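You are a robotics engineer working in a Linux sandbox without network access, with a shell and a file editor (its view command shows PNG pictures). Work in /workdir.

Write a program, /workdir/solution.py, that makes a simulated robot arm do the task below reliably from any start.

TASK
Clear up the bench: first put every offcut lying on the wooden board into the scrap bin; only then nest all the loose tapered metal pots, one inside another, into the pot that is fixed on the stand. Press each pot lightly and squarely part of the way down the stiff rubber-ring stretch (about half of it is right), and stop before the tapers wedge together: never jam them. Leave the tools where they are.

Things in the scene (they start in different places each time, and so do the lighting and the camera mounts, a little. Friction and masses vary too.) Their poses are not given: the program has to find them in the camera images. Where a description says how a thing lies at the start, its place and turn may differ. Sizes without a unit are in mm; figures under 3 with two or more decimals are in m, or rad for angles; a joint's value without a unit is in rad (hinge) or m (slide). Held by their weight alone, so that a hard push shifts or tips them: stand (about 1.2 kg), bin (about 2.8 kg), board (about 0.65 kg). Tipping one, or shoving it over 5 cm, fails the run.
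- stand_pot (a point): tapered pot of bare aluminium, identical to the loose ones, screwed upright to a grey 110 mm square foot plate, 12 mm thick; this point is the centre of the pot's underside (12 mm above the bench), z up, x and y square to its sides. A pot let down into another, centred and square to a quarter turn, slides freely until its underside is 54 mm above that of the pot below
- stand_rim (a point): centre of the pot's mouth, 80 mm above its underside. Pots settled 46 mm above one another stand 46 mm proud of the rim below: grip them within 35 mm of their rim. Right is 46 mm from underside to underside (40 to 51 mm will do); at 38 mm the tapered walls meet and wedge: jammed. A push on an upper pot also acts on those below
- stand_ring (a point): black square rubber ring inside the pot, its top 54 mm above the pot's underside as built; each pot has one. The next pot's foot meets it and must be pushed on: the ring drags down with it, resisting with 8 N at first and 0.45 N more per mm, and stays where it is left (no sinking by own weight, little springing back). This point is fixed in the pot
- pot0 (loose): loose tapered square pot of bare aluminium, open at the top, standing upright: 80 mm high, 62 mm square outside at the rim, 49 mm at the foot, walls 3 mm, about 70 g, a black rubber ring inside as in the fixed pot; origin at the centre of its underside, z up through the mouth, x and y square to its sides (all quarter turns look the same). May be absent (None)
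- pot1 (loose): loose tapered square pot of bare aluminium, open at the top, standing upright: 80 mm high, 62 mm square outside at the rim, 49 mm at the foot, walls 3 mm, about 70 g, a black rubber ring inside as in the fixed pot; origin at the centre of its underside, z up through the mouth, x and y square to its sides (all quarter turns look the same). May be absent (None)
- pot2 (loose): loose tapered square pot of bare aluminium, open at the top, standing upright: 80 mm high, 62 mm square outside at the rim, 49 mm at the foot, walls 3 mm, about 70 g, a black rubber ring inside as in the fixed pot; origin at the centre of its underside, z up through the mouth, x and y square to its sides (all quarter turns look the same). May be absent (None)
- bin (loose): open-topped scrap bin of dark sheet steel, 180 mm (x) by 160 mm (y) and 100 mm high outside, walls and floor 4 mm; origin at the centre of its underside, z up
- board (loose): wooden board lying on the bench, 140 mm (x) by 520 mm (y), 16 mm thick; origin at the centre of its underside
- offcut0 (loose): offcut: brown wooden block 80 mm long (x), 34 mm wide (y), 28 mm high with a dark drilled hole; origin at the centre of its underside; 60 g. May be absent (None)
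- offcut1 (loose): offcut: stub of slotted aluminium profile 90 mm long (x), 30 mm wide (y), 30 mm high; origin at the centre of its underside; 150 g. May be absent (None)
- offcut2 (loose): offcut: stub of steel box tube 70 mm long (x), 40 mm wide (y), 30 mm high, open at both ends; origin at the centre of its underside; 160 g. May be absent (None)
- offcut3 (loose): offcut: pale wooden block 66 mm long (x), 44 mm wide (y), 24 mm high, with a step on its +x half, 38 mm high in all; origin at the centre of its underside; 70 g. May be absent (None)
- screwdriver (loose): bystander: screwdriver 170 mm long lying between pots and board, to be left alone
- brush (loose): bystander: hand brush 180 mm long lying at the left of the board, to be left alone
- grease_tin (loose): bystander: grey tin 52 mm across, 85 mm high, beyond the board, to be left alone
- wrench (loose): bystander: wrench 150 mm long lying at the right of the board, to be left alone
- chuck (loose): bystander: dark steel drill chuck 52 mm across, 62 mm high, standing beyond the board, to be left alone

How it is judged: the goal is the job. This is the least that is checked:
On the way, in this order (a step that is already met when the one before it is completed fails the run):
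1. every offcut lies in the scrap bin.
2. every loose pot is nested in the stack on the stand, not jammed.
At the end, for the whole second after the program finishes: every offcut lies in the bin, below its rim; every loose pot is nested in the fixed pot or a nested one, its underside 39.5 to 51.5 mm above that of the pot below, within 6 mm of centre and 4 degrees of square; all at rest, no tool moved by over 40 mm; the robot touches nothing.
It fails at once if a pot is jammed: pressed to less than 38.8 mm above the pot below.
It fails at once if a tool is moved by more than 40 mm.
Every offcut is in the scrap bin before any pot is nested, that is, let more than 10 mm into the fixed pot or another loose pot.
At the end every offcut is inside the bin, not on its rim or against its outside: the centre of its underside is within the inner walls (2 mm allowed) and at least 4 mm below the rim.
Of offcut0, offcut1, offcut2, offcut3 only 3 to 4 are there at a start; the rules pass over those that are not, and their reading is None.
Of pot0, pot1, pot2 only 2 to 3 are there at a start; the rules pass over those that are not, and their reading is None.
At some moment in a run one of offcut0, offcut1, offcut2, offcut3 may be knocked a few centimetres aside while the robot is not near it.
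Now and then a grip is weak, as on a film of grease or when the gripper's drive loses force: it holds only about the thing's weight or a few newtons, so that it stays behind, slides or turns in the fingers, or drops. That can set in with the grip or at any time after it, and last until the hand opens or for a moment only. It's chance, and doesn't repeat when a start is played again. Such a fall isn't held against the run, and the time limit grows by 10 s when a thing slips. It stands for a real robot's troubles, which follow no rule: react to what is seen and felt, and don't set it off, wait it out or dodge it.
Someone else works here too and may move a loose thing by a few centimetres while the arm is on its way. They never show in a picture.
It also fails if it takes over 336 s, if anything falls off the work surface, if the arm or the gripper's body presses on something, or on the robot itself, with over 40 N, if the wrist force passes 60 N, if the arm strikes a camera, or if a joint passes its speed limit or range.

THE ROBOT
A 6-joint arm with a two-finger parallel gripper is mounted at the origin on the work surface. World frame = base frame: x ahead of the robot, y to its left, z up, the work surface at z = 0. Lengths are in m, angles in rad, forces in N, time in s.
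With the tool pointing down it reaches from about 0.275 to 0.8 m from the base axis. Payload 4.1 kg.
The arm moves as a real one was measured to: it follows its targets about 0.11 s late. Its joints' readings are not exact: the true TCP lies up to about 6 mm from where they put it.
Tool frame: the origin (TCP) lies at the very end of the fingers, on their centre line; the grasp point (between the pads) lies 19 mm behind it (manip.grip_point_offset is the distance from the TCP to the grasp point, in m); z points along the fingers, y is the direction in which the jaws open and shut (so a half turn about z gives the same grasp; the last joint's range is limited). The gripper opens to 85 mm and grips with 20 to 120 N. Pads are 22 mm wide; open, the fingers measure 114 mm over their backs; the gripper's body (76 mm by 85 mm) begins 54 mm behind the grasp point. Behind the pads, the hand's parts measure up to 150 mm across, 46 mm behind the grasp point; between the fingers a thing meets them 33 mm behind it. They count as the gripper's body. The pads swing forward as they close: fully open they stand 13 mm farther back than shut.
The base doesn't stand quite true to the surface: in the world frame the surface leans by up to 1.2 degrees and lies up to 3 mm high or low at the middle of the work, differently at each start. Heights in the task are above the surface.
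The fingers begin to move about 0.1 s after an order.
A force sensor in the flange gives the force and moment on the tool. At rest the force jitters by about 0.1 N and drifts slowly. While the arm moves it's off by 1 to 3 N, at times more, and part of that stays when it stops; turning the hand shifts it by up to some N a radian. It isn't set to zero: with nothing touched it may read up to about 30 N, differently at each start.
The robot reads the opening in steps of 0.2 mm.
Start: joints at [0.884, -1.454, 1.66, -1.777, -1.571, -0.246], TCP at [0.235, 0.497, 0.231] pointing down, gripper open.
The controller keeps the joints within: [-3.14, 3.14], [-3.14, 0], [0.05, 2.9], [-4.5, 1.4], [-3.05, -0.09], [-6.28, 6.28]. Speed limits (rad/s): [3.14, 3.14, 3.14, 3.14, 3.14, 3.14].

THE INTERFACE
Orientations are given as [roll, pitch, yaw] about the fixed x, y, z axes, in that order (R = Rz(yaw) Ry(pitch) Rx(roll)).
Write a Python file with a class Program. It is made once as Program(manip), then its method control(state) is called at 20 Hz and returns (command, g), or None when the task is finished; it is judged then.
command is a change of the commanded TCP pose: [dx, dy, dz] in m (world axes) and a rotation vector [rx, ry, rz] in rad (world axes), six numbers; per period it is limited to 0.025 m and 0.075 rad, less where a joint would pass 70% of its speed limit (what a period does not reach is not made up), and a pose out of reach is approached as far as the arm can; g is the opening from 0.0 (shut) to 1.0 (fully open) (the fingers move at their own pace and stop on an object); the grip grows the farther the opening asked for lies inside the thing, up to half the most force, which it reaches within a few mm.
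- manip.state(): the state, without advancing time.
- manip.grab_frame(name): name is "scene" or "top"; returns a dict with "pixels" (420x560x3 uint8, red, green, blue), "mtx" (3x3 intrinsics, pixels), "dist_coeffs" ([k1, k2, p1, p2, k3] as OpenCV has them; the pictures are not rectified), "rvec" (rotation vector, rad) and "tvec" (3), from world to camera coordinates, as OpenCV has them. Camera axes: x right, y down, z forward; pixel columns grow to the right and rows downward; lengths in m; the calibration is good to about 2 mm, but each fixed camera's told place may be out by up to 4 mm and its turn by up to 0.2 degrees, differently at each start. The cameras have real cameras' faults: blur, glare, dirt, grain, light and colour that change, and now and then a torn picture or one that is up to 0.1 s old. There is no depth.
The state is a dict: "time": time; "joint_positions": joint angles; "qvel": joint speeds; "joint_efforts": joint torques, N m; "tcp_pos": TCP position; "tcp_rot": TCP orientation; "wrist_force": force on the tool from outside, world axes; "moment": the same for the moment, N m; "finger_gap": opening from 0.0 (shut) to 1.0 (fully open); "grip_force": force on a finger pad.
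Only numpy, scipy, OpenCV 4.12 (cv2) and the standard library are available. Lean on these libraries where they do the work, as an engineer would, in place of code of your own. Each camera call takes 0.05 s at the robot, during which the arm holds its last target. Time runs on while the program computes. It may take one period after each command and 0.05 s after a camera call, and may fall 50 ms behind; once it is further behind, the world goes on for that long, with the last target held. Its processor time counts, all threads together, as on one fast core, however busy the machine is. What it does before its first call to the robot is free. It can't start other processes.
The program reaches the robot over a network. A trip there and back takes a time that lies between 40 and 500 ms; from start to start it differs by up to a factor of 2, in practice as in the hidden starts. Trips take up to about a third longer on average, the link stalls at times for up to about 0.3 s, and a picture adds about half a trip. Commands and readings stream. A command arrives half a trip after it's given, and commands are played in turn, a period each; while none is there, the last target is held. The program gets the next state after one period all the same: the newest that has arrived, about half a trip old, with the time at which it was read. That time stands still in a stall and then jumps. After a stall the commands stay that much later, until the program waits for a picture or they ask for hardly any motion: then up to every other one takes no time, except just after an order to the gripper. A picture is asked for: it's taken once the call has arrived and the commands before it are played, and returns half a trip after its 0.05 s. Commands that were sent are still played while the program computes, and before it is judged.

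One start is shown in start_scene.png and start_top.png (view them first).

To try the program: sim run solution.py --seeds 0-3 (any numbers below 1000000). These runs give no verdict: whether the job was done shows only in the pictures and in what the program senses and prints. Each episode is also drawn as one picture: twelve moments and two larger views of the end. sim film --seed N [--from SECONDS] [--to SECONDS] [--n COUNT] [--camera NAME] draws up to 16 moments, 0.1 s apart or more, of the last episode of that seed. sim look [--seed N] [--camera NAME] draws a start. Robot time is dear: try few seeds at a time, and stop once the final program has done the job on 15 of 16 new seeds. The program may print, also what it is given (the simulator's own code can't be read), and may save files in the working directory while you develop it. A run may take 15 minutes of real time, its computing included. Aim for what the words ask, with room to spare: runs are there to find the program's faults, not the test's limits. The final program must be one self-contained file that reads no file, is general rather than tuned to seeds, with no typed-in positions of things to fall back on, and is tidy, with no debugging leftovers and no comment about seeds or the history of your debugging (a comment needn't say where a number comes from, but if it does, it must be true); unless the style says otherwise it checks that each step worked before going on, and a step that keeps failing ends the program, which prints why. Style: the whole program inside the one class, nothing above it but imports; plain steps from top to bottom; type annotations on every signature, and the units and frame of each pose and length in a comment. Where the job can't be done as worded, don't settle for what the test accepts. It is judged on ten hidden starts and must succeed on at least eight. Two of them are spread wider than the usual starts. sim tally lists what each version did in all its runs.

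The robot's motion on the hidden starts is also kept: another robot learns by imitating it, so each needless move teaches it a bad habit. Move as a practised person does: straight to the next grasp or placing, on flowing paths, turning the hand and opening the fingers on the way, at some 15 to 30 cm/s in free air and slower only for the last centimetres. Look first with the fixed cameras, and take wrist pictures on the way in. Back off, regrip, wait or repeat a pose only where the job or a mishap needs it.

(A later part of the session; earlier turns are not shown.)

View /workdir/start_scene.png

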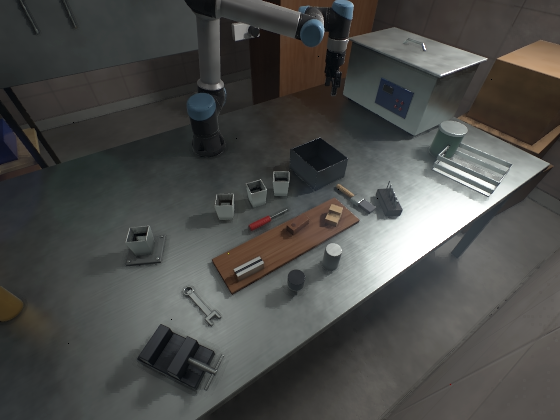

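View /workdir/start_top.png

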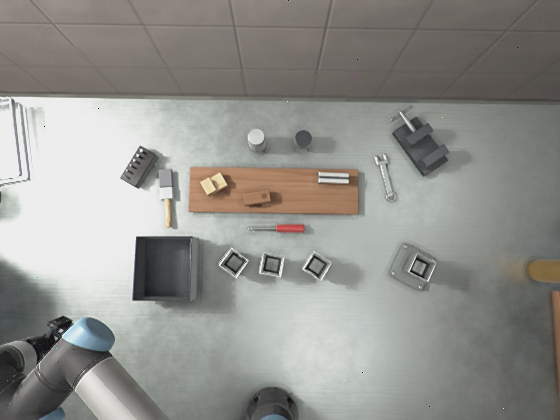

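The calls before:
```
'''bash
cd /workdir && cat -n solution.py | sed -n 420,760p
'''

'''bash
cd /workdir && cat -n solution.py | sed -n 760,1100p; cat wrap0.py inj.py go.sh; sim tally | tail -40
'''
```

```text
   420	        options = []  # place in the thing's frame, turn against it, pitch, opening, cost
   421	        if kind == "pot":
   422	            options = [([0, 0, self.POT_GRIP], turn, 0.0, self.STROKE, 0.0) for turn in (0, np.pi / 2)]
   423	        elif kind == "fallen pot":
   424	            options = [([0.018, 0, 0.020], 0.0, 0.745, self.STROKE, 0.0)]
   425	        else:
   426	            for along in (0.0, 0.012, -0.012, 0.024, -0.024):
   427	                for spare in (0.032, 0.018):
   428	                    cost = 0.1 * abs(along) + 0.2 * (0.032 - spare)
   429	                    options.append(([along, 0, max(0.008, height - 0.030)], 0.0, 0.0, width + spare, cost))
   430	        best = (-np.inf, None)
   431	        for spot, turn, pitch, gap, cost in options:
   432	            yaw = self.nearest_yaw(pose[3] + turn, np.pi)
   433	            grasp = np.r_[self.place(np.array(spot), pose), yaw, pitch * np.round(np.cos(yaw - pose[3]))]
   434	            corners = self.hand_solids(grasp, gap)[1:].reshape(-1, 3)
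   435	            room = min(self.distance(corners, other).min() for other in self.things if other not in (name, "board"))
   436	            cost += 0.01 * sum(np.linalg.norm(np.r_[grasp[:2], gap] - failed) < 0.013 for failed in self.blocked)
   437	            merit = min(room, 0.015) - cost - 0.002 * abs(yaw - self.goal[3])
   438	            if merit > best[0]:
   439	                best = (merit, (grasp, gap, room))
   440	        return best[1]
   441	
   442	    @staticmethod
   443	    def before(grasp: Array, distance: float = 0.065) -> Array:
   444	        """The hand pose `distance` (m) back along the fingers from `grasp`."""
   445	        yaw, pitch = grasp[3:]
   446	        return grasp + distance * np.array([np.cos(yaw) * np.sin(pitch), np.sin(yaw) * np.sin(pitch), np.cos(pitch), 0, 0])
   447	
   448	    def distance(self, points: Array, name: str) -> Array:
   449	        """How far (m) each point lies outside the box around a thing; negative inside."""
   450	        kind, pose = self.things[name]
   451	        size = self.models[kind]["size"]
   452	        local = self.place(points - pose[:3], np.array([0, 0, 0, -pose[3]]))
   453	        return np.max(np.c_[np.abs(local[:, :2]) - size[:2] / 2, local[:, 2] - size[2]], axis=1)
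   454	
   455	    def grip(self, name: str, width: float) -> Steps:
   456	        """Shut the fingers on a thing `width` (m) wide, softly at the touch, and check that it is there."""
   457	        self.tare = self.wrench()
   458	        while self.opening > width - 0.004:
   459	            self.opening -= 0.006 if self.opening > width + 0.007 else 0.002
   460	            yield self.send(self.goal)
   461	        self.opening = width - 0.012 if name.startswith("pot") else 0.010
   462	        gaps = {}  # m, by the time of the reading
   463	        for _ in range(30):
   464	            yield self.send(self.goal)
   465	            gaps[self.state["time"]] = self.gap()
   466	            recent = list(gaps.values())[-2:]
   467	            if len(recent) == 2 and np.ptp(recent) < 0.0005 and (self.state["grip_force"] > 25 or len(gaps) > 12):
   468	                break
   469	        self.held = self.gap() if self.opening + 0.006 < self.gap() < width + 0.012 else 0.0
   470	        if not self.held:
   471	            self.report(f"the fingers missed the {name}")
   472	        return bool(self.held)
   473	
   474	    def release(self, gap: float) -> Steps:
   475	        """Open the fingers to `gap` (m) and wait until they have let go."""
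   476	        grip, self.held = self.gap(), 0.0
   477	        self.opening = min(gap, self.STROKE)
   478	        for _ in range(20):
   479	            yield self.send(self.goal)
   480	            if self.gap() > min(grip + 0.001, self.opening - 0.002):
   481	                break
   482	
   483	    def dropped(self) -> bool:
   484	        return bool(self.held) and self.gap() < max(self.held - 0.015, self.opening + 0.003)
   485	
   486	    # ---------------------------------------------------------------------------------- the held pot
   487	
   488	    def offset(self) -> Array:
   489	        """Believed place (m) of the held pot's underside, from the TCP."""
   490	        return self.error_to_offset @ self.error - [0, 0, self.POT_GRIP]
   491	
   492	    def offset_spread(self) -> Array:
   493	        return self.error_to_offset @ self.error_spread @ self.error_to_offset.T
   494	
   495	    def expect_offset(self, pick_yaw: float, yaw: float) -> None:
   496	        """Start the belief for a new grip, taken at `pick_yaw` and carried to `yaw`.
   497	
   498	        The jaws centre the pot between them, but along the pads it keeps the place it had on the bench.
   499	        """
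   500	        kept = np.outer([np.cos(yaw), np.sin(yaw), 0], [np.cos(pick_yaw), np.sin(pick_yaw)])
   501	        self.error_to_offset = np.c_[np.eye(3, 2) - kept, np.eye(3), np.eye(3)]
   502	        self.error[5:] = self.error_spread[5:] = self.error_spread[:, 5:] = 0
   503	        self.error_spread[5:, 5:] = np.diag([0.001, 0.001, 0.0012]) ** 2
   504	
   505	    def learn_offset(self, seen: Array, spread: Array) -> None:
   506	        """Kalman update with an offset `seen` (m) of covariance `spread` (m^2); a surprise means a slip."""
   507	        surprise = seen - self.offset()
   508	        if surprise @ np.linalg.solve(self.offset_spread() + spread, surprise) > 14:
   509	            self.error_spread[5:, 5:] += np.diag([0.002, 0.002, 0.012]) ** 2
   510	        gain = self.error_spread @ self.error_to_offset.T @ np.linalg.inv(self.offset_spread() + spread)
   511	        self.error += gain @ surprise
   512	        self.error_spread -= gain @ self.error_to_offset @ self.error_spread
   513	
   514	    def sight_held_pot(self, view: dict) -> tuple[Array, Array]:
   515	        """The offset (m) at which the held pot, which may have slid down, shows, and its covariance (m^2)."""
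   516	        blockers = self.blockers("")
   517	        fits = []
   518	        for slid in (0.0, 0.010, 0.020):
   519	            start = np.r_[self.goal[:3] + self.offset() - [0, 0, slid], self.goal[3]]
   520	            pose, score = self.fit([view], "pot", start, [0.007, 0.007, 0, 0], blockers, rounds=4)
   521	            fits.append((score - 0.08 * (slid > 0), pose))
   522	        score, pose = fits[int(np.argmax([entry[0] for entry in fits]))]
   523	        ray = self.camera(view)[1] - pose[:3] - [0, 0, self.POT_HEIGHT / 2]  # m; the place along it stays unknown
   524	        across = 0.0011 if score > 0.3 else 0.1  # m
   525	        return pose[:3] - self.goal[:3], np.eye(3) * across ** 2 + np.outer(ray, ray)
   526	
   527	    # ---------------------------------------------------------------------------------- motion
   528	
   529	    def tcp(self) -> Array:
   530	        return (self.state["tcp_pos"] - self.bench[:3, 3]) @ self.bench[:3, :3]
   531	
   532	    def wrench(self) -> Array:
   533	        """Force (N) and moment (N m) on the tool, bench axes, not zeroed."""
   534	        return (np.array([self.state["wrist_force"], self.state["moment"]]) @ self.bench[:3, :3]).ravel()
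   535	
   536	    def gap(self) -> float:
   537	        return self.STROKE * self.state["finger_gap"]
   538	
   539	    def nearest_yaw(self, yaw: float, period: float) -> float:
   540	        """The yaw equal to `yaw` up to `period` that is the least turn away, within the last joint's range."""
   541	        now = np.clip(self.goal[3], -2.5, 2.5)
   542	        return now + (yaw - now + period / 2) % period - period / 2
   543	
   544	    def send(self, goal: Array) -> tuple[Array, float]:
   545	        """The command that takes the target to the hand pose `goal`."""
   546	        self.goal = np.array(goal, float)
   547	        self.lean += 0.15 * (Rotation.from_matrix(self.bench[:3, :3]).as_rotvec() - self.lean)
   548	        place = self.bench[:3, :3] @ self.goal[:3] + self.bench[:3, 3]
   549	        turn = Rotation.from_rotvec(self.lean) * Rotation.from_euler("xyz", [np.pi, self.goal[4], self.goal[3]])
   550	        command = np.r_[place - self.sent[0], (turn * self.sent[1].inv()).as_rotvec()]
   551	        self.sent = (place, turn)
   552	        return command, float(self.opening / self.STROKE)
   553	
   554	    def wait(self, seconds: float) -> Steps:
   555	        for _ in range(round(seconds / self.PERIOD)):
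   556	            yield self.send(self.goal)
   557	
   558	    def back_off(self, rise: float) -> Steps:
   559	        """Bring the target straight back to where the hand is, and `rise` (m) above it."""
   560	        way = self.tcp() + [0, 0, rise] - self.goal[:3]
   561	        count = int(np.linalg.norm(way) / 0.02) + 1
   562	        for _ in range(count):
   563	            yield self.send(self.goal + np.r_[way / count, 0, 0])
   564	        yield from self.wait(0.35)
   565	
   566	    def travel(self, target: Array, opening: Optional[float] = None) -> Steps:
   567	        """Go up, across and down to the hand pose `target` in one sweep, passing over the stack if need be."""
   568	        start, end = self.goal[:3], target[:3]
   569	        stand = self.things["stand"][1]
   570	        hanging = self.POT_GRIP if self.held > 0.052 else 0.012  # m that reach below the TCP
   571	        top = stand[2] + self.levels[-1] if self.held else max(stand[2] + self.levels[-1], self.highest_loose())
   572	        over = top + self.POT_HEIGHT + hanging + 0.028  # m, TCP height that clears the stack
   573	        length = np.linalg.norm(end[:2] - start[:2])
   574	        across = np.linspace(start, end, 2 + int(length / 0.01))
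   575	        away = np.linalg.norm(across[:, :2] - stand[:2], axis=1)
   576	        near = np.flatnonzero(away < 0.125)
   577	        across[:, 2] = max(self.CLEAR, hanging + 0.115) if length > 0.03 else 0.0
   578	        across[near, 2] = np.maximum(across[near, 2], over)
   579	        across[[0, -1], 2] = np.maximum(across[[0, -1], 2], [start[2], end[2]])
   580	        corners = sorted({0, len(across) - 1, *(near[[0, -1]] if len(near) and over > self.CLEAR else [])})
   581	        return (yield from self.move([*across[corners], end], target[3:], straight=(0.07, 0.02), opening=opening))
   582	
   583	    def highest_loose(self) -> float:
   584	        """Height (m) of the highest underside of anything: that of a pot that has dropped onto the stack, if one has."""
   585	        return max(pose[2] for _, pose in self.things.values())
   586	
   587	    def move(self, points: Sequence, angles: Optional[Sequence] = None, straight: tuple = (0.0, 0.0),
   588	             slow: tuple = (0.0, 1.0), limit: float = 18.0, opening: Optional[float] = None) -> Steps:
   589	        """Follow `points` (m) to the yaw and pitch `angles`; stop on a drop or a push of over `limit` (N).
   590	
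   591	        The hand keeps its turn for the first and last `straight` (m) and takes the last slow[0] (m) at slow[1] (m/s).
   592	        The fingers go to `opening` (m) on the way.
   593	        """
   594	        path = self.plan(points, self.goal[3:] if angles is None else np.array(angles), straight, slow)
   595	        forces = [self.wrench()[:3]]
   596	        for index, goal in enumerate(path):
   597	            if opening is not None and index >= min(14, len(path) // 2):
   598	                self.opening = opening
   599	            yield self.send(goal)
   600	            forces.append(self.wrench()[:3])
   601	            if np.linalg.norm(forces[-1] - np.median(forces[-20:], axis=0)) > limit:
   602	                self.report("the hand bumped into something")
   603	                yield from self.back_off(0.005)
   604	                return False
   605	            if self.dropped():
   606	                self.report("the grip was lost")
   607	                yield from self.brake(path[index:])
   608	                return False
   609	        return True
   610	
   611	    def brake(self, path: Array) -> Steps:
   612	        """Come to rest along the first few hand poses of `path`."""
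   613	        for index in (0.8, 1.4, 1.8, 2.0):
   614	            yield self.send([np.interp(index, np.arange(len(path)), column) for column in path.T])
   615	
   616	    def plan(self, points: Sequence, angles: Array, straight: tuple, slow: tuple) -> Array:
   617	        """One hand pose for each period, along `points` with the corners rounded and the speed ramped."""
   618	        corners = [self.goal[:3]]
   619	        for point in points:
   620	            if np.linalg.norm(point - corners[-1]) > 0.002:
   621	                corners.append(np.array(point))
   622	        corners = corners[:max(1, len(corners) - 1)] + [np.array(points[-1]) + [0, 0, 1e-6]]
   623	        curve = [corners[0]]
   624	        t = np.linspace(0, 1, 20)[:, None]
   625	        for before, corner, after in zip(corners, corners[1:], corners[2:]):
   626	            back, ahead = np.linalg.norm(corner - before), np.linalg.norm(after - corner)
   627	            entry = corner + (before - corner) / back * min(0.055, 0.98 * np.linalg.norm(corner - curve[-1]))
   628	            leave = corner + (after - corner) / ahead * min(0.055, ahead * (0.98 if after is corners[-1] else 0.5))
   629	            curve += list((1 - t) ** 2 * entry + 2 * t * (1 - t) * corner + t ** 2 * leave)
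   630	        curve = np.array(curve + [corners[-1]])
   631	        arc = np.r_[0, np.cumsum(np.linalg.norm(np.diff(curve, axis=0), axis=1))]
   632	        s, ds = np.linspace(0, arc[-1], 200, retstep=True)  # m along the path
   633	        curve = np.stack([np.interp(s, arc, column) for column in curve.T], axis=1)
   634	
   635	        first, last = min(straight[0], 0.4 * s[-1]), s[-1] - min(straight[1], 0.3 * s[-1])
   636	        share = np.clip((s - first) / (last - first), 0, 1)
   637	        turns = self.goal[3:] + np.outer(share ** 2 * (3 - 2 * share), angles - self.goal[3:])
   638	
   639	        bend = np.linalg.norm(np.gradient(np.gradient(curve, ds, axis=0), ds, axis=0), axis=1)
   640	        twist = np.abs(np.gradient(turns, ds, axis=0)) @ [1 / 1.1, 1 / 0.7]  # s/m at the turning rates (rad/s) allowed
   641	        speed = np.min([np.where(s > s[-1] - slow[0], min(slow[1], self.SPEED), self.SPEED),
   642	                        np.sqrt(1.2 / (bend + 1e-6)), 1 / (twist + 1e-6)], axis=0)
   643	        speed[[0, -1]] = 0
   644	        speed = np.sqrt(np.min(speed ** 2 + 2 * self.ACCELERATION * np.abs(s[:, None] - s), axis=1))
   645	        times = np.r_[0, np.cumsum(2 * ds / (speed[1:] + speed[:-1]))]
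   646	        ticks = np.linspace(0, times[-1], int(times[-1] / self.PERIOD) + 2)[1:]
   647	        return np.stack([np.interp(ticks, times, column) for column in np.c_[curve, turns].T], axis=1)
   648	
   649	    # ---------------------------------------------------------------------------------- finding things
   650	
   651	    def survey(self) -> None:
   652	        """Find everything, and from what both cameras see, the bench's lean."""
   653	        for count in (1, 3):
   654	            self.things = {}
   655	            views = self.first_views = self.look(["top", "scene"], count)
   656	            self.things["board"] = ("board", self.find_board(views[0]))
   657	            self.calibrate(views, 0.015)
   658	            self.things["bin"] = ("bin", self.find(views, "bin", 0.0, (0.45, 0), (0.27, 0.62), 3, rise=0.008)[0][0])
   659	            pots = self.find_pots(views, 0.4)
   660	            if len(pots) < 3:
   661	                continue
   662	            reach = [0.002, 0.002, 0.002, 0.03]
   663	            plate = [self.fit(views, "stand", pose, reach, rounds=1)[1] / self.fit(views, "pot", pose, reach, rounds=1)[1]
   664	                     for pose in pots]
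   665	            self.things["stand"] = ("stand", pots.pop(int(np.argmax(plate))))
   666	            self.things.update({f"pot {index + 1}": ("pot", pose) for index, pose in enumerate(pots[:3])})
   667	            self.calibrate(views, 0.008)
   668	            if len(self.find_offcuts(views, list(self.OFFCUTS), 0.55 if count == 1 else 0.45)) >= 3:
   669	                self.report("found " + ", ".join(self.things))
   670	                return
   671	        raise RuntimeError(f"the pictures show only: {', '.join(self.things)}")
   672	
   673	    def check_nothing_missed(self, views: list) -> None:
   674	        """With the board nearly clear, look again for an offcut or a pot that the first pictures hid."""
   675	        unseen = [name for name in self.OFFCUTS if name not in self.things and name not in self.binned]
   676	        if unseen:
   677	            self.things["board"] = ("board", self.find_board(views[0]))
   678	            self.find_offcuts(views, unseen, 0.62)
   679	        pots = [name for name in self.things if name.startswith("pot")]
   680	        for name in pots:
   681	            self.track(views, name)
   682	        if len(pots) == 2:
   683	            for pose in self.find_pots(views, 0.5)[:1]:
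   684	                self.things["pot 3"] = ("pot", pose * [1, 1, 0, 1])
   685	
   686	    def find_board(self, view: dict) -> Array:
   687	        """The board's pose: where its outline best parts wood colour from grey."""
   688	        cell = 0.006  # m
   689	        plane = self.grid((0.6, 0.0), (0.35, 0.6), cell, self.BOARD_TOP)
   690	        flat = cv2.blur(self.warmth(view, plane), (3, 3))
   691	        offsets = self.grid((0, 0), (0.3, 0.3), cell, 0.0)
   692	        best = (-np.inf, None)
   693	        for yaw in np.arange(-1.2, 1.2, 0.05):
   694	            local = np.abs(self.place(offsets, np.array([0, 0, 0, -yaw])))
   695	            outside = np.maximum(local[..., 0] - 0.07, local[..., 1] - 0.26)
   696	            kernel = np.float32(-np.sign(outside) * (np.abs(outside) < 0.02))
   697	            kernel[kernel < 0] *= (kernel > 0).sum() / (kernel < 0).sum()
   698	            _, score, _, (column, row) = cv2.minMaxLoc(cv2.filter2D(flat, -1, kernel))
   699	            if score > best[0]:
   700	                best = (score, np.r_[plane[row, column, :2], 0, yaw])
   701	        return self.fit([view], "board", best[1], [0.008, 0.008, 0, 0.04])[0]
   702	
   703	    def find_pots(self, views: list, least: float) -> list:
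   704	        """Poses of the upright pots, not among the known things, that show with a score over `least`; best first."""
   705	        poses = []
   706	        for pose, score in self.find(views, "pot", 0.003, (0.45, 0), (0.27, 0.62), 14, rise=0.008):
   707	            free = all(self.distance(pose[None, :3] * [1, 1, 0], name)[0] > 0.015
   708	                       for name in self.things if name not in self.OFFCUTS)
   709	            if score > least and free and all(np.linalg.norm(pose[:2] - other[:2]) > 0.05 for other in poses):
   710	                poses.append(pose)
   711	        return poses
   712	
   713	    def find_offcuts(self, views: list, names: list, least: float) -> list:
   714	        """Add those of the offcuts `names` that show on the board with a score over `least`."""
   715	        board = self.things["board"][1]
   716	        extent = np.abs(self.place(self.rectangle(0.14, 0.52, 0), board * [0, 0, 0, 1])).max(axis=0)[:2]
   717	        patch = self.grid((0, 0), (1, 1), 0.25, 1.0)
   718	        wood, grey = (np.array([np.median(self.warmth(view, self.place(patch * size, board))) for view in views])
   719	                      for size in ([0.06, 0.24, self.BOARD_TOP], [0.25, 0.4, 0.0]))
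   720	        candidates = []
   721	        for name in names:
   722	            for pose, score in self.find(views, name, self.BOARD_TOP, board[:2], extent, 8):
   723	                if self.distance(pose[None, :3] * [1, 1, 0], "board")[0] < -0.005:
   724	                    top = self.place(patch * self.models[name]["face"] * [0.35, 0.35, 1], pose)
   725	                    tint = np.array([np.median(self.warmth(view, top)) for view in views])
   726	                    wooden = np.mean((tint - grey) / np.maximum(wood - grey, 0.02)) > 0.45
   727	                    candidates.append((score - 0.3 * (wooden != ("block" in name)), name, pose))
   728	        added = []
   729	        for index in np.argsort([-entry[0] for entry in candidates]):
   730	            score, name, pose = candidates[index]
   731	            apart = all(np.linalg.norm(pose[:2] - self.things[other][1][:2]) > 0.055 for other in added)
   732	            if score > least and name not in added and apart:
   733	                self.things[name] = (name, pose)
   734	                added.append(name)
   735	        return added
   736	
   737	    def track(self, views: list, name: str, extra: Optional[Array] = None) -> tuple[float, float]:
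   738	        """Follow a thing that may have been moved a few cm; `extra` are further solids that may hide it.
   739	
   740	        Returns how well it shows, and how far (m) its pose was changed.
   741	        """
   742	        kind, old = self.things[name]
   743	        blockers = self.blockers(name) if extra is None else np.r_[self.blockers(name), extra]
   744	        reach = [0.003, 0.003, 0, 0.04]
   745	        pose, score = self.fit(views, kind, old, reach, blockers)
   746	        for other, other_score in self.find(views, kind, old[2], old[:2], (0.075, 0.075), 5, blockers):
   747	            free = all(self.distance(other[None, :3], neighbour)[0] > 0.005
   748	                       for neighbour in self.things if neighbour not in (name, "board"))
   749	            if other_score > max(score + 0.12, 0.45) and free:
   750	                pose, score = self.fit(views, kind, other, reach, blockers)
   751	                break
   752	        period = self.models[kind]["period"]
   753	        turn = (pose[3] - old[3] + period / 2) % period - period / 2
   754	        shift = max(np.linalg.norm(pose[:2] - old[:2]), 0.03 * abs(np.sin(turn)))
   755	        if shift < (0.007 if name == "stand" else 0.002) or score < 0.35:
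   756	            return score, 0.0  # the pose fitted with both cameras and nothing in the way is the better one
   757	        if shift > 0.012:
   758	            self.report(f"the {name} has moved {shift * 1e3:.0f} mm")
   759	            if name in self.OFFCUTS and self.distance(pose[None, :3] * [1, 1, -1], "board")[0] > -0.008:
   760	                return 0.0, 0.0  # it may have tipped off the board: its height must be found anew
```

```text
   760	                return 0.0, 0.0  # it may have tipped off the board: its height must be found anew
   761	        self.things[name] = (kind, np.r_[pose[:3], old[3] + turn])
   762	        return score, shift
   763	
   764	    def calibrate(self, views: list, doubt: float) -> None:
   765	        """Fit the bench's lean and the cameras' small errors so that both cameras agree on the known things.
   766	
   767	        `doubt` (m) is how far they may disagree now. The things' poses are then fitted anew.
   768	        """
   769	        pixels, heights = [[], []], []
   770	        for kind, pose in self.things.values():
   771	            top = self.models[kind]["face"][2]
   772	            marks = np.array([[0, -0.2, top], [0, 0.2, top]] if kind == "board" else [[0, 0, 0.7 * top]])
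   773	            heights += list(marks[:, 2] + self.PLATE_TOP * (kind == "stand"))
   774	            for seen, view in zip(pixels, views):
   775	                own = self.fit([view], kind, pose, [doubt, doubt, 0, 0.03], rounds=4)[0]
   776	                seen += list(self.project(view, self.place(marks, own)))
   777	
   778	        def misfit(errors: np.ndarray) -> np.ndarray:
   779	            # Each error is in units of its usual size: lean (rad), height (m), camera shifts (m) and turns (rad).
   780	            middle = np.array([0.5, 0, 0])
   781	            self.bench[:3, :3] = cv2.Rodrigues(np.r_[errors[:2] * 0.012, 0])[0]
   782	            self.bench[:3, 3] = middle + [0, 0, errors[2] * 0.0018] - self.bench[:3, :3] @ middle
   783	            for camera, fix in zip(views, errors[3:].reshape(2, 6)):
   784	                self.camera_fix[camera["name"]] = fix * np.repeat([0.002, 0.0015], 3)
   785	            first, second = (self.unproject(camera, marked, np.array(heights)) for camera, marked in zip(views, pixels))
   786	            return np.r_[(first - second)[:, :2].ravel() / 0.001, errors]
   787	
   788	        misfit(least_squares(misfit, np.zeros(15), loss="soft_l1", f_scale=2.0, max_nfev=12).x)
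   789	        for name, (kind, pose) in self.things.items():
   790	            start = np.r_[pose[:2], self.PLATE_TOP * (kind == "stand"), pose[3]]
   791	            self.things[name] = (kind, self.fit(views, kind, start, [0.008, 0.008, 0, 0.05], rounds=5)[0])
   792	
   793	    # ---------------------------------------------------------------------------------- edge matching
   794	
   795	    def find(self, views: list, kind: str, z: float, centre: Sequence, extent: Sequence, count: int,
   796	             blockers: Optional[Array] = None, rise: float = 0.0) -> list:
   797	        """(pose, score) of a model standing at height `z` +- `rise` (m) within `extent` (m) of `centre`, best first."""
   798	        model = self.models[kind]
   799	        reach = [0.006, 0.006, rise, 0.007 / max(0.06, model["face"][0])]
   800	        found = [self.fit(views, kind, pose + [0, 0, 0, flip], reach, blockers, rounds=2)
   801	                 for pose in self.propose(views, model["face"], z, np.array(centre), np.array(extent), count)
   802	                 for flip in ((0, np.pi) if model["period"] > np.pi else (0,))]
   803	        return [found[index] for index in np.argsort([-score for _, score in found])]
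   804	
   805	    def propose(self, views: list, face: Array, z: float, centre: Array, extent: Array, count: int) -> list:
   806	        """The `count` poses at which the outline of a level rectangle `face` (m: length, width, height) shows best."""
   807	        cell = 0.003 if face[0] < 0.15 else 0.005  # m
   808	        radius = np.hypot(face[0], face[1]) / 2 + 2 * cell
   809	        plane = self.grid(centre, extent + radius, cell, z + face[2])
   810	        slopes = []  # of each picture laid onto the plane, along x and y
   811	        for view in views:
   812	            pixels = np.float32(self.project(view, plane))
   813	            flat = cv2.remap(view["slopes"], pixels, None, cv2.INTER_LINEAR)
   814	            axes = np.gradient(pixels, axis=(1, 0))
   815	            scale = 2 / sum(np.linalg.norm(axis, axis=2, keepdims=True) for axis in axes)
   816	            slopes.append([(flat[..., :2] * axis[..., :1] + flat[..., 2:] * axis[..., 1:]) * scale for axis in axes])
   817	        offsets = self.grid((0, 0), (radius, radius), cell, 0.0)
   818	        yaws = np.arange(0, np.pi / 2 if face[0] == face[1] else np.pi, np.pi / 24)
   819	        scores = []
   820	        for yaw in yaws:
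   821	            c, s = float(np.cos(yaw)), float(np.sin(yaw))
   822	            lengthwise = sum(cv2.magnitude(*cv2.split(c * gx + s * gy)) - cv2.magnitude(*cv2.split(c * gy - s * gx))
   823	                             for gx, gy in slopes)
   824	            outside = np.abs(self.place(offsets, np.array([0, 0, 0, -yaw])))[..., :2] - face[:2] / 2
   825	            sides = np.exp(-0.5 * (outside / (0.85 * cell)) ** 2) * (outside[..., ::-1] < -cell)
   826	            scores.append(cv2.filter2D(lengthwise, -1, np.float32(sides / sides.sum(axis=(0, 1)) @ [1, -1])))
   827	        scores = np.array(scores)
   828	        best = scores.max(axis=0)
   829	        inside = (np.abs(plane[..., :2] - centre) <= extent).all(axis=2)
   830	        peaks = np.argwhere((best == cv2.dilate(best, np.ones((5, 5)))) & inside)
   831	        peaks = peaks[np.argsort(-best[tuple(peaks.T)])[:count]]
   832	        return [np.r_[plane[row, column, :2], z, yaws[scores[:, row, column].argmax()]] for row, column in peaks]
   833	
   834	    def fit(self, views: list, kind: str, pose: Array, reach: Sequence, blockers: Optional[Array] = None,
   835	            rounds: int = 3) -> tuple[Array, float]:
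   836	        """The pose within about `reach` (m, m, m, rad) of `pose` that lays a model's edges on those seen, and its score."""
   837	        pose, reach = np.array(pose, float), np.array(reach, float)
   838	        score = 0.0
   839	        for _ in range(rounds):
   840	            changes = np.stack(np.meshgrid(*[np.linspace(-r, r, 7 if r else 1) for r in reach]), axis=-1).reshape(-1, 4)
   841	            totals, weight = -1e-6 * np.abs(changes).sum(axis=1), 0.0
   842	            for view in views:
   843	                strength, shift, span = self.edge_profiles(view, kind, pose, blockers, reach)
   844	                width = strength.shape[1]
   845	                index = (8 * changes @ shift + width / 2).astype(np.int32) + np.arange(len(span)) * width
   846	                totals += strength.ravel()[index] @ span
   847	                weight += span.sum()
   848	            best = np.argmax(totals)
   849	            pose += changes[best]
   850	            score = totals[best] / max(weight, 60.0)
   851	            reach *= 0.4
   852	        return pose, float(score)
   853	
   854	    def edge_profiles(self, view: dict, kind: str, pose: Array, blockers: Optional[Array],
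   855	                      reach: Array) -> tuple[Array, Array, Array]:
   856	        """For each piece of a model's edges in sight: the edge strength across it in steps of 1/8 pixel,
   857	        its shift (pixels) per unit of x, y, z and yaw, and its length (pixels)."""
   858	        model = self.models[kind]
   859	        ends, solids = self.place(model["ends"], pose), self.place(model["solids"], pose)
   860	        pixels = self.project(view, ends)
   861	        span = np.linalg.norm(pixels[:, 1] - pixels[:, 0], axis=1)
   862	        hidden = self.hidden(ends.mean(axis=1), view, solids if blockers is None else np.r_[solids, blockers])
   863	        seen = (span > 1.5) & ~hidden
   864	        if not seen.any():
   865	            return np.zeros((0, 1)), np.zeros((4, 0)), np.zeros(0)
   866	        middle, pixels, span, bright = ends[seen].mean(axis=1), pixels[seen], span[seen], model["bright"][seen, None]
   867	        along = (pixels[:, 1] - pixels[:, 0]) / span[:, None]
   868	        left = along[:, ::-1] * [1, -1]
   869	        moves = np.r_[np.broadcast_to(np.eye(3)[:, None], (3, *middle.shape)), [np.cross([0, 0, 1], middle - pose[:3])]]
   870	        shift = np.sum((self.project(view, middle + 1e-4 * moves) - self.project(view, middle)) * left, axis=2) / 1e-4
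   871	
   872	        half = int(np.max(np.abs(shift).T @ reach) * 8) + 2
   873	        share = np.linspace(0.12, 0.88, 5)[:, None]
   874	        spots = (pixels[:, :1] * (1 - share) + pixels[:, 1:] * share)[:, :, None]
   875	        spots = spots + left[:, None, None] * np.arange(-half, half + 1)[:, None] / 8
   876	        slopes = cv2.remap(view["slopes"], np.float32(spots.reshape(len(span) * 5, -1, 2)), None, cv2.INTER_CUBIC)
   877	        slopes = slopes.reshape(len(span), 5, -1, 2, 2).mean(axis=1)
   878	        across, stray = (np.einsum("nsdc,nd->nsc", slopes, axis) for axis in (left, along))
   879	        strength = (1 - np.abs(bright)) * np.linalg.norm(across, axis=2) + bright * across[..., 0]
   880	        return np.float32(strength - 0.5 * np.linalg.norm(stray, axis=2)), shift, np.float32(np.minimum(span, 9))
   881	
   882	    def hidden(self, points: Array, view: dict, solids: Array) -> Array:
   883	        """Which points lie behind one of the convex `solids` (8 corners each, in m), seen from a camera."""
   884	        faces = solids[:, [[0, 1, 2], [4, 5, 6], [0, 1, 5], [1, 2, 6], [2, 3, 7], [3, 0, 4]]]
   885	        normal = np.cross(faces[:, :, 1] - faces[:, :, 0], faces[:, :, 2] - faces[:, :, 0])
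   886	        normal /= np.linalg.norm(normal, axis=2, keepdims=True)
   887	        normal *= np.sign(np.sum(normal * (faces[:, :, 0] - solids.mean(axis=1)[:, None]), axis=2, keepdims=True))
   888	        depth = np.sum(normal * faces[:, :, 0], axis=2, keepdims=True) - 0.0003 - normal @ points.T
   889	        rate = normal @ (self.camera(view)[1] - points).T + 1e-12
   890	        enter = np.where(rate < 0, depth / rate, 0).max(axis=1)
   891	        leave = np.where(rate > 0, depth / rate, 1).min(axis=1)
   892	        return (enter < leave).any(axis=0)
   893	
   894	    # ---------------------------------------------------------------------------------- cameras
   895	
   896	    def look(self, cameras: Sequence, count: int = 1) -> list:
   897	        """One view for each camera, from the mean of `count` pictures."""
   898	        views = [self.make_view(name, [self.manip.grab_frame(name) for _ in range(count)]) for name in cameras]
   899	        self.state = self.manip.state()
   900	        pose = (np.array(self.state["tcp_pos"]), Rotation.from_euler("xyz", self.state["tcp_rot"]))  # world frame
   901	        astray = np.linalg.norm(pose[0] - self.sent[0]) > 0.005 or (pose[1] * self.sent[1].inv()).magnitude() > 0.03
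   902	        if astray and np.abs(self.state["qvel"]).max() < 0.1:
   903	            self.sent = pose  # the controller has cut a command short: count on from where the arm has stopped
   904	        return views
   905	
   906	    @staticmethod
   907	    def make_view(name: str, frames: list) -> dict:
   908	        """A picture with its slopes of brightness and warmth, scaled by the local contrast so that glare counts little."""
   909	        image = np.mean([frame["pixels"] for frame in frames], axis=0, dtype=np.float32)
   910	        shades = cv2.GaussianBlur(cv2.transform(image, np.float32([[0.3, 0.45, 0.25], [0.6, 0, -0.6]])), (0, 0), 0.4)
   911	        slopes = np.dstack([cv2.Scharr(shades, -1, 1, 0, scale=1 / 32), cv2.Scharr(shades, -1, 0, 1, scale=1 / 32)])
   912	        power = cv2.transform(slopes * slopes, np.ones((1, 4), np.float32))
   913	        contrast = np.sqrt(cv2.GaussianBlur(power, (0, 0), 3.5)) + np.sqrt(np.median(power[::4, ::4])) + 2
   914	        frame = frames[0]
   915	        turn = cv2.Rodrigues(np.asarray(frame["rvec"], float))[0]  # world to camera
   916	        return {"name": name, "image": image, "slopes": slopes / contrast[..., None], "mtx": frame["mtx"],
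   917	                "dist": np.ravel(frame["dist_coeffs"]), "turn": turn, "eye": -turn.T @ np.ravel(frame["tvec"])}
   918	
   919	    def warmth(self, view: dict, points: Array) -> Array:
   920	        """How much redder than blue the picture is at a grid of points (m)."""
   921	        colour = cv2.remap(view["image"], np.float32(self.project(view, points)), None, cv2.INTER_LINEAR,
   922	                           borderMode=cv2.BORDER_REPLICATE)
   923	        return (colour[..., 0] - colour[..., 2]) / (colour.sum(axis=2) + 40)
   924	
   925	    def camera(self, view: dict) -> tuple[Array, Array]:
   926	        """The rotation from bench to camera axes, and the camera's place (m) in the bench frame."""
   927	        fix, axes = self.camera_fix[view["name"]], self.bench[:3, :3]
   928	        return view["turn"] @ cv2.Rodrigues(fix[3:])[0] @ axes, (view["eye"] + fix[:3] - self.bench[:3, 3]) @ axes
   929	
   930	    def project(self, view: dict, points: Array) -> Array:
   931	        """Pixels of points (m). Unlike cv2.projectPoints this spends no time on Jacobians."""
   932	        turn, eye = self.camera(view)
   933	        local = (points - eye) @ turn.T
   934	        x, y = local[..., 0] / local[..., 2], local[..., 1] / local[..., 2]
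   935	        k1, k2, p1, p2, k3 = view["dist"]
   936	        r2 = x * x + y * y
   937	        radial = 1 + r2 * (k1 + r2 * (k2 + r2 * k3))
   938	        bent = np.stack([x * radial + 2 * p1 * x * y + p2 * (r2 + 2 * x * x),
   939	                         y * radial + 2 * p2 * x * y + p1 * (r2 + 2 * y * y)], axis=-1)
   940	        return bent * np.diag(view["mtx"])[:2] + view["mtx"][:2, 2]
   941	
   942	    def unproject(self, view: dict, pixels: Sequence, heights: Array) -> Array:
   943	        """The points (m) at `heights` (m) that show at `pixels`."""
   944	        turn, eye = self.camera(view)
   945	        rays = cv2.undistortPoints(np.reshape(pixels, (-1, 1, 2)), view["mtx"], view["dist"])
   946	        rays = np.c_[rays[:, 0], np.ones(len(rays))] @ turn
   947	        return eye + rays * ((heights - eye[2]) / rays[:, 2])[:, None]
   948	
   949	    # ---------------------------------------------------------------------------------- shapes
   950	    # A solid is 8 corners: two rings of 4. An edge is a row [start, end, bright], where bright says how surely
   951	    # its left side (+1) or its right side (-1), seen from above, is the brighter. A part is (edges, solids).
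   952	
   953	    def blockers(self, skip: str) -> Array:
   954	        """Solids that may hide something: the arm, the hand, the bin and the stack, less the thing `skip`."""
   955	        q = self.state["joint_positions"]
   956	        out, side, up = Rotation.from_euler("z", q[0]).as_matrix().T
   957	        shoulder = 0.1625 * up  # m, world frame
   958	        elbow = shoulder + 0.425 * (np.cos(q[1]) * out - np.sin(q[1]) * up)
   959	        wrist = elbow + 0.392 * (np.cos(q[1] + q[2]) * out - np.sin(q[1] + q[2]) * up)
   960	        links = []
   961	        for start, end, radius in ((shoulder + 0.138 * side, elbow + 0.138 * side, 0.06), (elbow, elbow + 0.138 * side, 0.06),
   962	                                   (elbow, wrist, 0.045), (wrist, wrist + 0.133 * side, 0.048),
   963	                                   (wrist + 0.133 * side, wrist + 0.133 * side + 0.1 * out, 0.048)):
   964	            axis = (end - start) / np.linalg.norm(end - start)
   965	            square = side if abs(axis @ side) < 0.5 else out
   966	            ring = self.rectangle(2 * radius, 2 * radius, 0) @ np.array([square, np.cross(axis, square), axis])
   967	            links.append(np.r_[start - radius * axis + ring, end + radius * axis + ring])
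   968	        solids = [(np.array(links) - self.bench[:3, 3]) @ self.bench[:3, :3],
   969	                  self.hand_solids(np.r_[self.tcp(), self.state["tcp_rot"][2], self.goal[4]], self.gap())]
   970	        for name in ("bin", "stand"):
   971	            if name != skip and name in self.things:
   972	                solids.append(self.place(self.models[name]["solids"], self.things[name][1]))
   973	        return np.concatenate(solids)
   974	
   975	    def hand_solids(self, pose: Array, gap: float) -> Array:
   976	        """The gripper's body, then the fingers and their linkages, at a hand pose with the pads `gap` (m) apart."""
   977	        solids = [np.r_[self.rectangle(0.076, 0.085, 0.073), self.rectangle(0.09, 0.09, 0.30)]]
   978	        for way in (-1, 1):
   979	            solids.append(np.r_[self.rectangle(0.024, 0.014, 0.002), self.rectangle(0.024, 0.016, 0.045)]
   980	                          + [0, way * (gap / 2 + 0.007), 0])
   981	            solids.append(np.r_[self.rectangle(0.03, 0.03, 0.04), self.rectangle(0.042, 0.048, 0.075)]
   982	                          + [0, way * (gap / 2 + 0.010), 0])
   983	        return self.place(np.array(solids) @ Rotation.from_euler("y", pose[4]).as_matrix().T, pose)
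   984	
   985	    def build_models(self) -> dict:
   986	        """Edge models of all things; sizes in m, in each thing's own frame."""
   987	        turns = np.arange(6) * np.pi / 3
   988	        hole = self.outline(np.c_[0.022 + 0.008 * np.cos(turns), 0.008 * np.sin(turns), np.full(6, 0.028)], -1)
   989	        slot = self.outline(self.rectangle(0.090, 0.008, 0.030), -1)[::2]
   990	        drilled, profile = self.box(0.080, 0.034, 0.028, bright=0.25), self.box(0.090, 0.030, 0.030)
   991	        steps = [self.box(0.033, 0.044, 0.024, x=-0.0165), self.box(0.033, 0.044, 0.038, x=0.0165, bright=0.5)]
   992	        scrap_bin = self.vessel(self.rectangle(0.18, 0.16, 0), self.rectangle(0.18, 0.16, 0.1), 0.004)
   993	
   994	        edges, solids = self.vessel(self.rectangle(0.049, 0.049, 0), self.rectangle(0.062, 0.062, self.POT_HEIGHT), 0.003)
   995	        tip, lift = Rotation.from_euler("y", 1.49).as_matrix().T, np.array([-0.04, 0, 0.0244])  # onto its side, mouth to +x
   996	        fallen = (np.c_[edges[:, :3] @ tip + lift, edges[:, 3:6] @ tip + lift, edges[:, 6]], solids @ tip + lift)
   997	
   998	        models = {
   999	            "pot": self.model([self.pot(0.0, True)], (0.054, 0.054, self.POT_HEIGHT), np.pi / 2),
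  1000	            "fallen pot": self.model([fallen], (0.080, 0.058, 0.055), 2 * np.pi),
  1001	            "stand": self.stack_model([0.0]),
  1002	            "bin": self.model([scrap_bin], (0.178, 0.158, 0.1), np.pi, piece=0.04),
  1003	            "board": self.model([self.box(0.14, 0.52, self.BOARD_TOP)], (0.14, 0.52, self.BOARD_TOP), np.pi, piece=0.05),
  1004	            "profile": self.model([(np.r_[profile[0], slot], profile[1])], self.OFFCUTS["profile"], np.pi),
  1005	            "tube": self.model([self.box(*self.OFFCUTS["tube"])], self.OFFCUTS["tube"], np.pi),
  1006	            "stepped block": self.model(steps, (0.066, 0.044, 0.031), 2 * np.pi),
  1007	            "drilled block": self.model([(np.r_[drilled[0], hole], drilled[1])], self.OFFCUTS["drilled block"], 2 * np.pi),
  1008	        }
  1009	        for name, (length, width, height) in self.OFFCUTS.items():
  1010	            for way, size in (("upside down", (length, width, height)), ("on its side", (length, height, width)),
  1011	                              ("on end", (width, height, length))):
  1012	                models[f"{name} {way}"] = self.model([self.box(*size)], size, np.pi)
  1013	        return models
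  1014	
  1015	    def stack_model(self, levels: list) -> dict:
  1016	        """The stand with a pot at each of `levels` (m above the fixed pot's underside)."""
  1017	        plate = self.frustum(self.rectangle(0.11, 0.11, -self.PLATE_TOP), self.rectangle(0.11, 0.11, 0))
  1018	        pots = [self.pot(level, level == levels[-1]) for level in levels]
  1019	        model = self.model([plate] + pots, (0.054, 0.054, levels[-1] + self.POT_HEIGHT), np.pi / 2)
  1020	        model["size"][:2] = 0.062  # the plate is too low to be in the hand's way
  1021	        return model
  1022	
  1023	    def pot(self, z: float, open_top: bool) -> tuple[Array, Array]:
  1024	        """A pot with its underside at `z` (m). Its thin bright rim and black ring are as wide as they look, blurred."""
  1025	        foot = self.rectangle(0.049, 0.049, z)
  1026	        edges, walls = self.vessel(foot, self.rectangle(0.062, 0.062, z + self.POT_HEIGHT), 0.003)
  1027	        squares = [(0.066, 0.0805, 1), (0.054, 0.0805, -1), (0.047, 0.054, -1), (0.033, 0.047, 1)][:4 if open_top else 1]
  1028	        marks = [self.outline(self.rectangle(side, side, z + height), bright) for side, height, bright in squares]
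  1029	        return np.concatenate([edges[:8]] + marks), np.r_[walls, [np.r_[foot, foot + [0, 0, 0.003]]]]
  1030	
  1031	    @staticmethod
  1032	    def model(parts: list, face: Sequence, period: float, piece: float = 0.022) -> dict:
  1033	        """Parts with their edges cut into pieces about `piece` (m) long. `face` is the length, width and height (m)
  1034	        of the top outline, `period` the turn (rad) after which the thing looks the same."""
  1035	        pieces = []
  1036	        for edge in np.concatenate([edges for edges, _ in parts]):
  1037	            count = max(1, round(np.linalg.norm(edge[3:6] - edge[:3]) / piece))
  1038	            cuts = np.linspace(edge[:3], edge[3:6], count + 1)
  1039	            pieces.append(np.c_[cuts[:-1], cuts[1:], np.full(count, edge[6])])
  1040	        pieces, solids = np.concatenate(pieces), np.concatenate([solids for _, solids in parts])
  1041	        return {"ends": pieces[:, :6].reshape(-1, 2, 3), "bright": pieces[:, 6], "solids": solids,
  1042	                "size": solids.max(axis=(0, 1)) * [2, 2, 1], "face": np.array(face), "period": period}
  1043	
  1044	    def vessel(self, foot: Array, rim: Array, wall: float) -> tuple[Array, Array]:
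  1045	        """Four walls, `wall` (m) thick, between two rectangles."""
  1046	        low, high = (ring - wall * np.sign(ring) * [1, 1, 0] for ring in (foot, rim))
  1047	        walls = [[foot[i - 1], foot[i], low[i], low[i - 1], rim[i - 1], rim[i], high[i], high[i - 1]] for i in range(4)]
  1048	        return np.r_[self.frustum(foot, rim)[0], self.outline(high, -1)], np.array(walls)
  1049	
  1050	    def box(self, length: float, width: float, height: float, x: float = 0.0, bright: float = 0.0) -> tuple[Array, Array]:
  1051	        foot, top = (self.rectangle(length, width, z) + [x, 0, 0] for z in (0, height))
  1052	        return self.frustum(foot, top, bright)
  1053	
  1054	    def frustum(self, foot: Array, top: Array, bright: float = 0.0) -> tuple[Array, Array]:
  1055	        return np.r_[self.outline(foot, 0), np.c_[foot, top, np.zeros(4)], self.outline(top, bright)], np.r_[foot, top][None]
  1056	
  1057	    @staticmethod
  1058	    def outline(corners: Array, bright: float) -> Array:
  1059	        return np.c_[corners, np.roll(corners, -1, axis=0), np.full(len(corners), bright)]
  1060	
  1061	    @staticmethod
  1062	    def rectangle(length: float, width: float, z: float) -> Array:
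  1063	        """Corners (m), counter-clockwise from above."""
  1064	        return np.array([[-1, -1, 1], [1, -1, 1], [1, 1, 1], [-1, 1, 1]]) * [length / 2, width / 2, z]
  1065	
  1066	    @staticmethod
  1067	    def grid(centre: Sequence, extent: Sequence, cell: float, z: float) -> Array:
  1068	        """Points `cell` (m) apart at height `z` (m), within `extent` (m) of `centre`; rows run along x."""
  1069	        x, y = np.meshgrid(*[mid + cell * np.arange(-int(half / cell), int(half / cell) + 1) for mid, half in zip(centre, extent)])
  1070	        return np.stack([x, y, np.full(x.shape, z)], axis=-1)
  1071	
  1072	    @staticmethod
  1073	    def place(points: Array, pose: Array) -> Array:
  1074	        """Points (m) of a thing's own frame in the bench frame."""
  1075	        c, s = np.cos(pose[3]), np.sin(pose[3])
  1076	        return points @ np.array([[c, s, 0], [-s, c, 0], [0, 0, 1]]) + pose[:3]

import pickle as _pk, time as _tm, traceback as _tb
_P=Program
class _M:
    def __init__(s,m,o): s.m=m; s.o=o; s.grip_point_offset=m.grip_point_offset
    def state(s): return s.m.state()
    def grab_frame(s,n):
        f=s.m.grab_frame(n); s.o._fr.append((n,dict(f),s.m.state(),np.array(getattr(s.o,'goal',np.zeros(4))),{k:(v[0],np.array(v[1])) for k,v in s.o.things.items()})); return f
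class Program(_P):
    def __init__(s,m):
        s._fr=[]; s._log=[]; _P.__init__(s,_M(m,s)); s._id=None
    def control(s,st):
        if s._id is None: s._id='%08d'%int(abs(st['wrist_force'][0])*1e6); print('ID',s._id)
        try: r=_P.control(s,st)
        except Exception: print(_tb.format_exc()); r=None
        s._log.append((st,np.array(getattr(s,'goal',np.zeros(4))),s.opening))
        if np.linalg.norm(st['wrist_force']-s._log[0][0]['wrist_force'])>35: _pk.dump((s._fr,s._log,s.bench,s.camera_fix),open('/workdir/runs/t%s.pkl'%s._id,'wb'))
        if r is None:
            s.manip.grab_frame('top'); s.manip.grab_frame('scene')
            _pk.dump((s._fr,s._log,s.bench,s.camera_fix),open('/workdir/runs/t%s.pkl'%s._id,'wb'))
        return r
    def learn_offset(s,seen,spread):
        mm=lambda v:((v+[0,0,s.POT_GRIP])*1e3).round(1); a=s.offset()
        _P.learn_offset(s,seen,spread)
        print('      KF prior',mm(a),'seen',mm(seen),'sd',(np.sqrt(np.diag(spread))*1e3).round(1),'->',mm(s.offset()),'sd',(np.sqrt(np.diag(s.offset_spread()))*1e3).round(1))
    def press(s,ring,pressed,tare):
        g=s.goal.copy(); r=yield from _P.press(s,ring,pressed,tare)
        print('      press %.1f %s by height %.1f'%(r[0]*1e3,r[1],(ring-s.tcp()[2])*1e3),'load',(s.wrench()-tare)[[0,1,2,5]].round(2),'yield',((s.goal-g)[[0,1,3]]*[1e3,1e3,57.3]).round(1)); return r
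    def track(s,v,name,extra=None):
        o=s.things[name][1]; r=_P.track(s,v,name,extra)
        if r[0]<.55 or r[1]>0: print('      track',name,'%.2f'%r[0],((s.things[name][1]-o)*[1e3,1e3,1e3,57.3]).round(1))
        return r
    # dev only: injected faults
    def send(s,goal):
        c,g=_P.send(s,goal); I=s.__dict__.setdefault('_I',{'n':0,'done':set(),'open':0})
        pot=s.held>.052; st=s.things['stand'][1]
        if s.held:
            d=np.hypot(*(s.goal-s.picked_at)[:2]); ds=np.hypot(*(s.goal[:2]-st[:2])); lv=len(s.levels)
            def fire(k,n=12):
                if k not in I['done']: I['done'].add(k); I['open']=n; print('   INJECT',k,round(s.state['time'],1))
            if 'a' in MODE and not pot and d>.13 and len(s.binned) in (0,2): fire('off%d'%len(s.binned),6)
            if 'b' in MODE and pot and d>.12 and lv==2: fire('pot',6)
            if 'c' in MODE and pot and ds<.01 and lv==1 and s.goal[2]<st[2]+.054+.047+.004: I.setdefault('weak',1)
            if 'd' in MODE and pot and ds<.01 and lv==2 and s.goal[2]<st[2]+.046+.08+.047-.004: fire('instack',6)
            if 'e' in MODE and pot and ds<.01 and lv==2 and s.goal[2]<st[2]+.046+.08+.047+.010: fire('instack',10)
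            if 'f' in MODE and pot and lv==1 and d>.05 and 'sl' not in I: I['sl']=4; print('   INJECT slide')
            if I.get('sl',0)>0: I['sl']-=1; return c,.0621/.085
            if I.get('weak')==1: return c,.0619/.085
            if I['open']>0: I['open']-=1; return c,min(1,(s.held+.008)/.085)
        elif I.get('weak')==1: I['weak']=2
        return c,g
#!/bin/bash
# usage: go.sh program seeds
cd /workdir; mkdir -p runs; cat $1 wrap.py > dev.py; sim run dev.py --seeds $2 > last.log; cat last.log >> all.log
python3 - <<'P'
import re,os
t=open('last.log').read()
for s,k in re.findall(r'seed (\d+):.*?ID (\d+)',t,re.S):
    if os.path.exists(f'runs/t{k}.pkl'): os.rename(f'runs/t{k}.pkl',f'runs/s{s}.pkl')
print(t)
P
version 1, cap.py: 2 runs, on seeds 0-1; peak wrist force 0 N, highest fall 0 mm
version 2, cap.py: 24 runs, on seeds 0-23; peak wrist force 0 N, highest fall 0 mm
version 3, dev.py: 2 runs, on seeds 1-2; peak wrist force 26 N, highest fall 40 mm
version 4, dev.py: 4 runs, on seeds 2-5; peak wrist force 17 N, highest fall 47 mm
version 5, dev.py: 8 runs, on seeds 6-13; peak wrist force 17 N, highest fall 42 mm
version 6, dev.py: 4 runs, on seeds 14-17; peak wrist force 61 N, highest fall 115 mm
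version 7, dev.py: 3 runs, on seeds 18-20; peak wrist force 14 N, highest fall 41 mm
version 8, dev.py: 1 runs, on seeds 15; peak wrist force 13 N, highest fall 105 mm
version 9, dev.py: 3 runs, on seeds 21-23; peak wrist force 45 N, highest fall 84 mm
version 10, dev.py: 3 runs, on seeds 21-23; peak wrist force 74 N, highest fall 79 mm
The program as it stands hasn't run.
```

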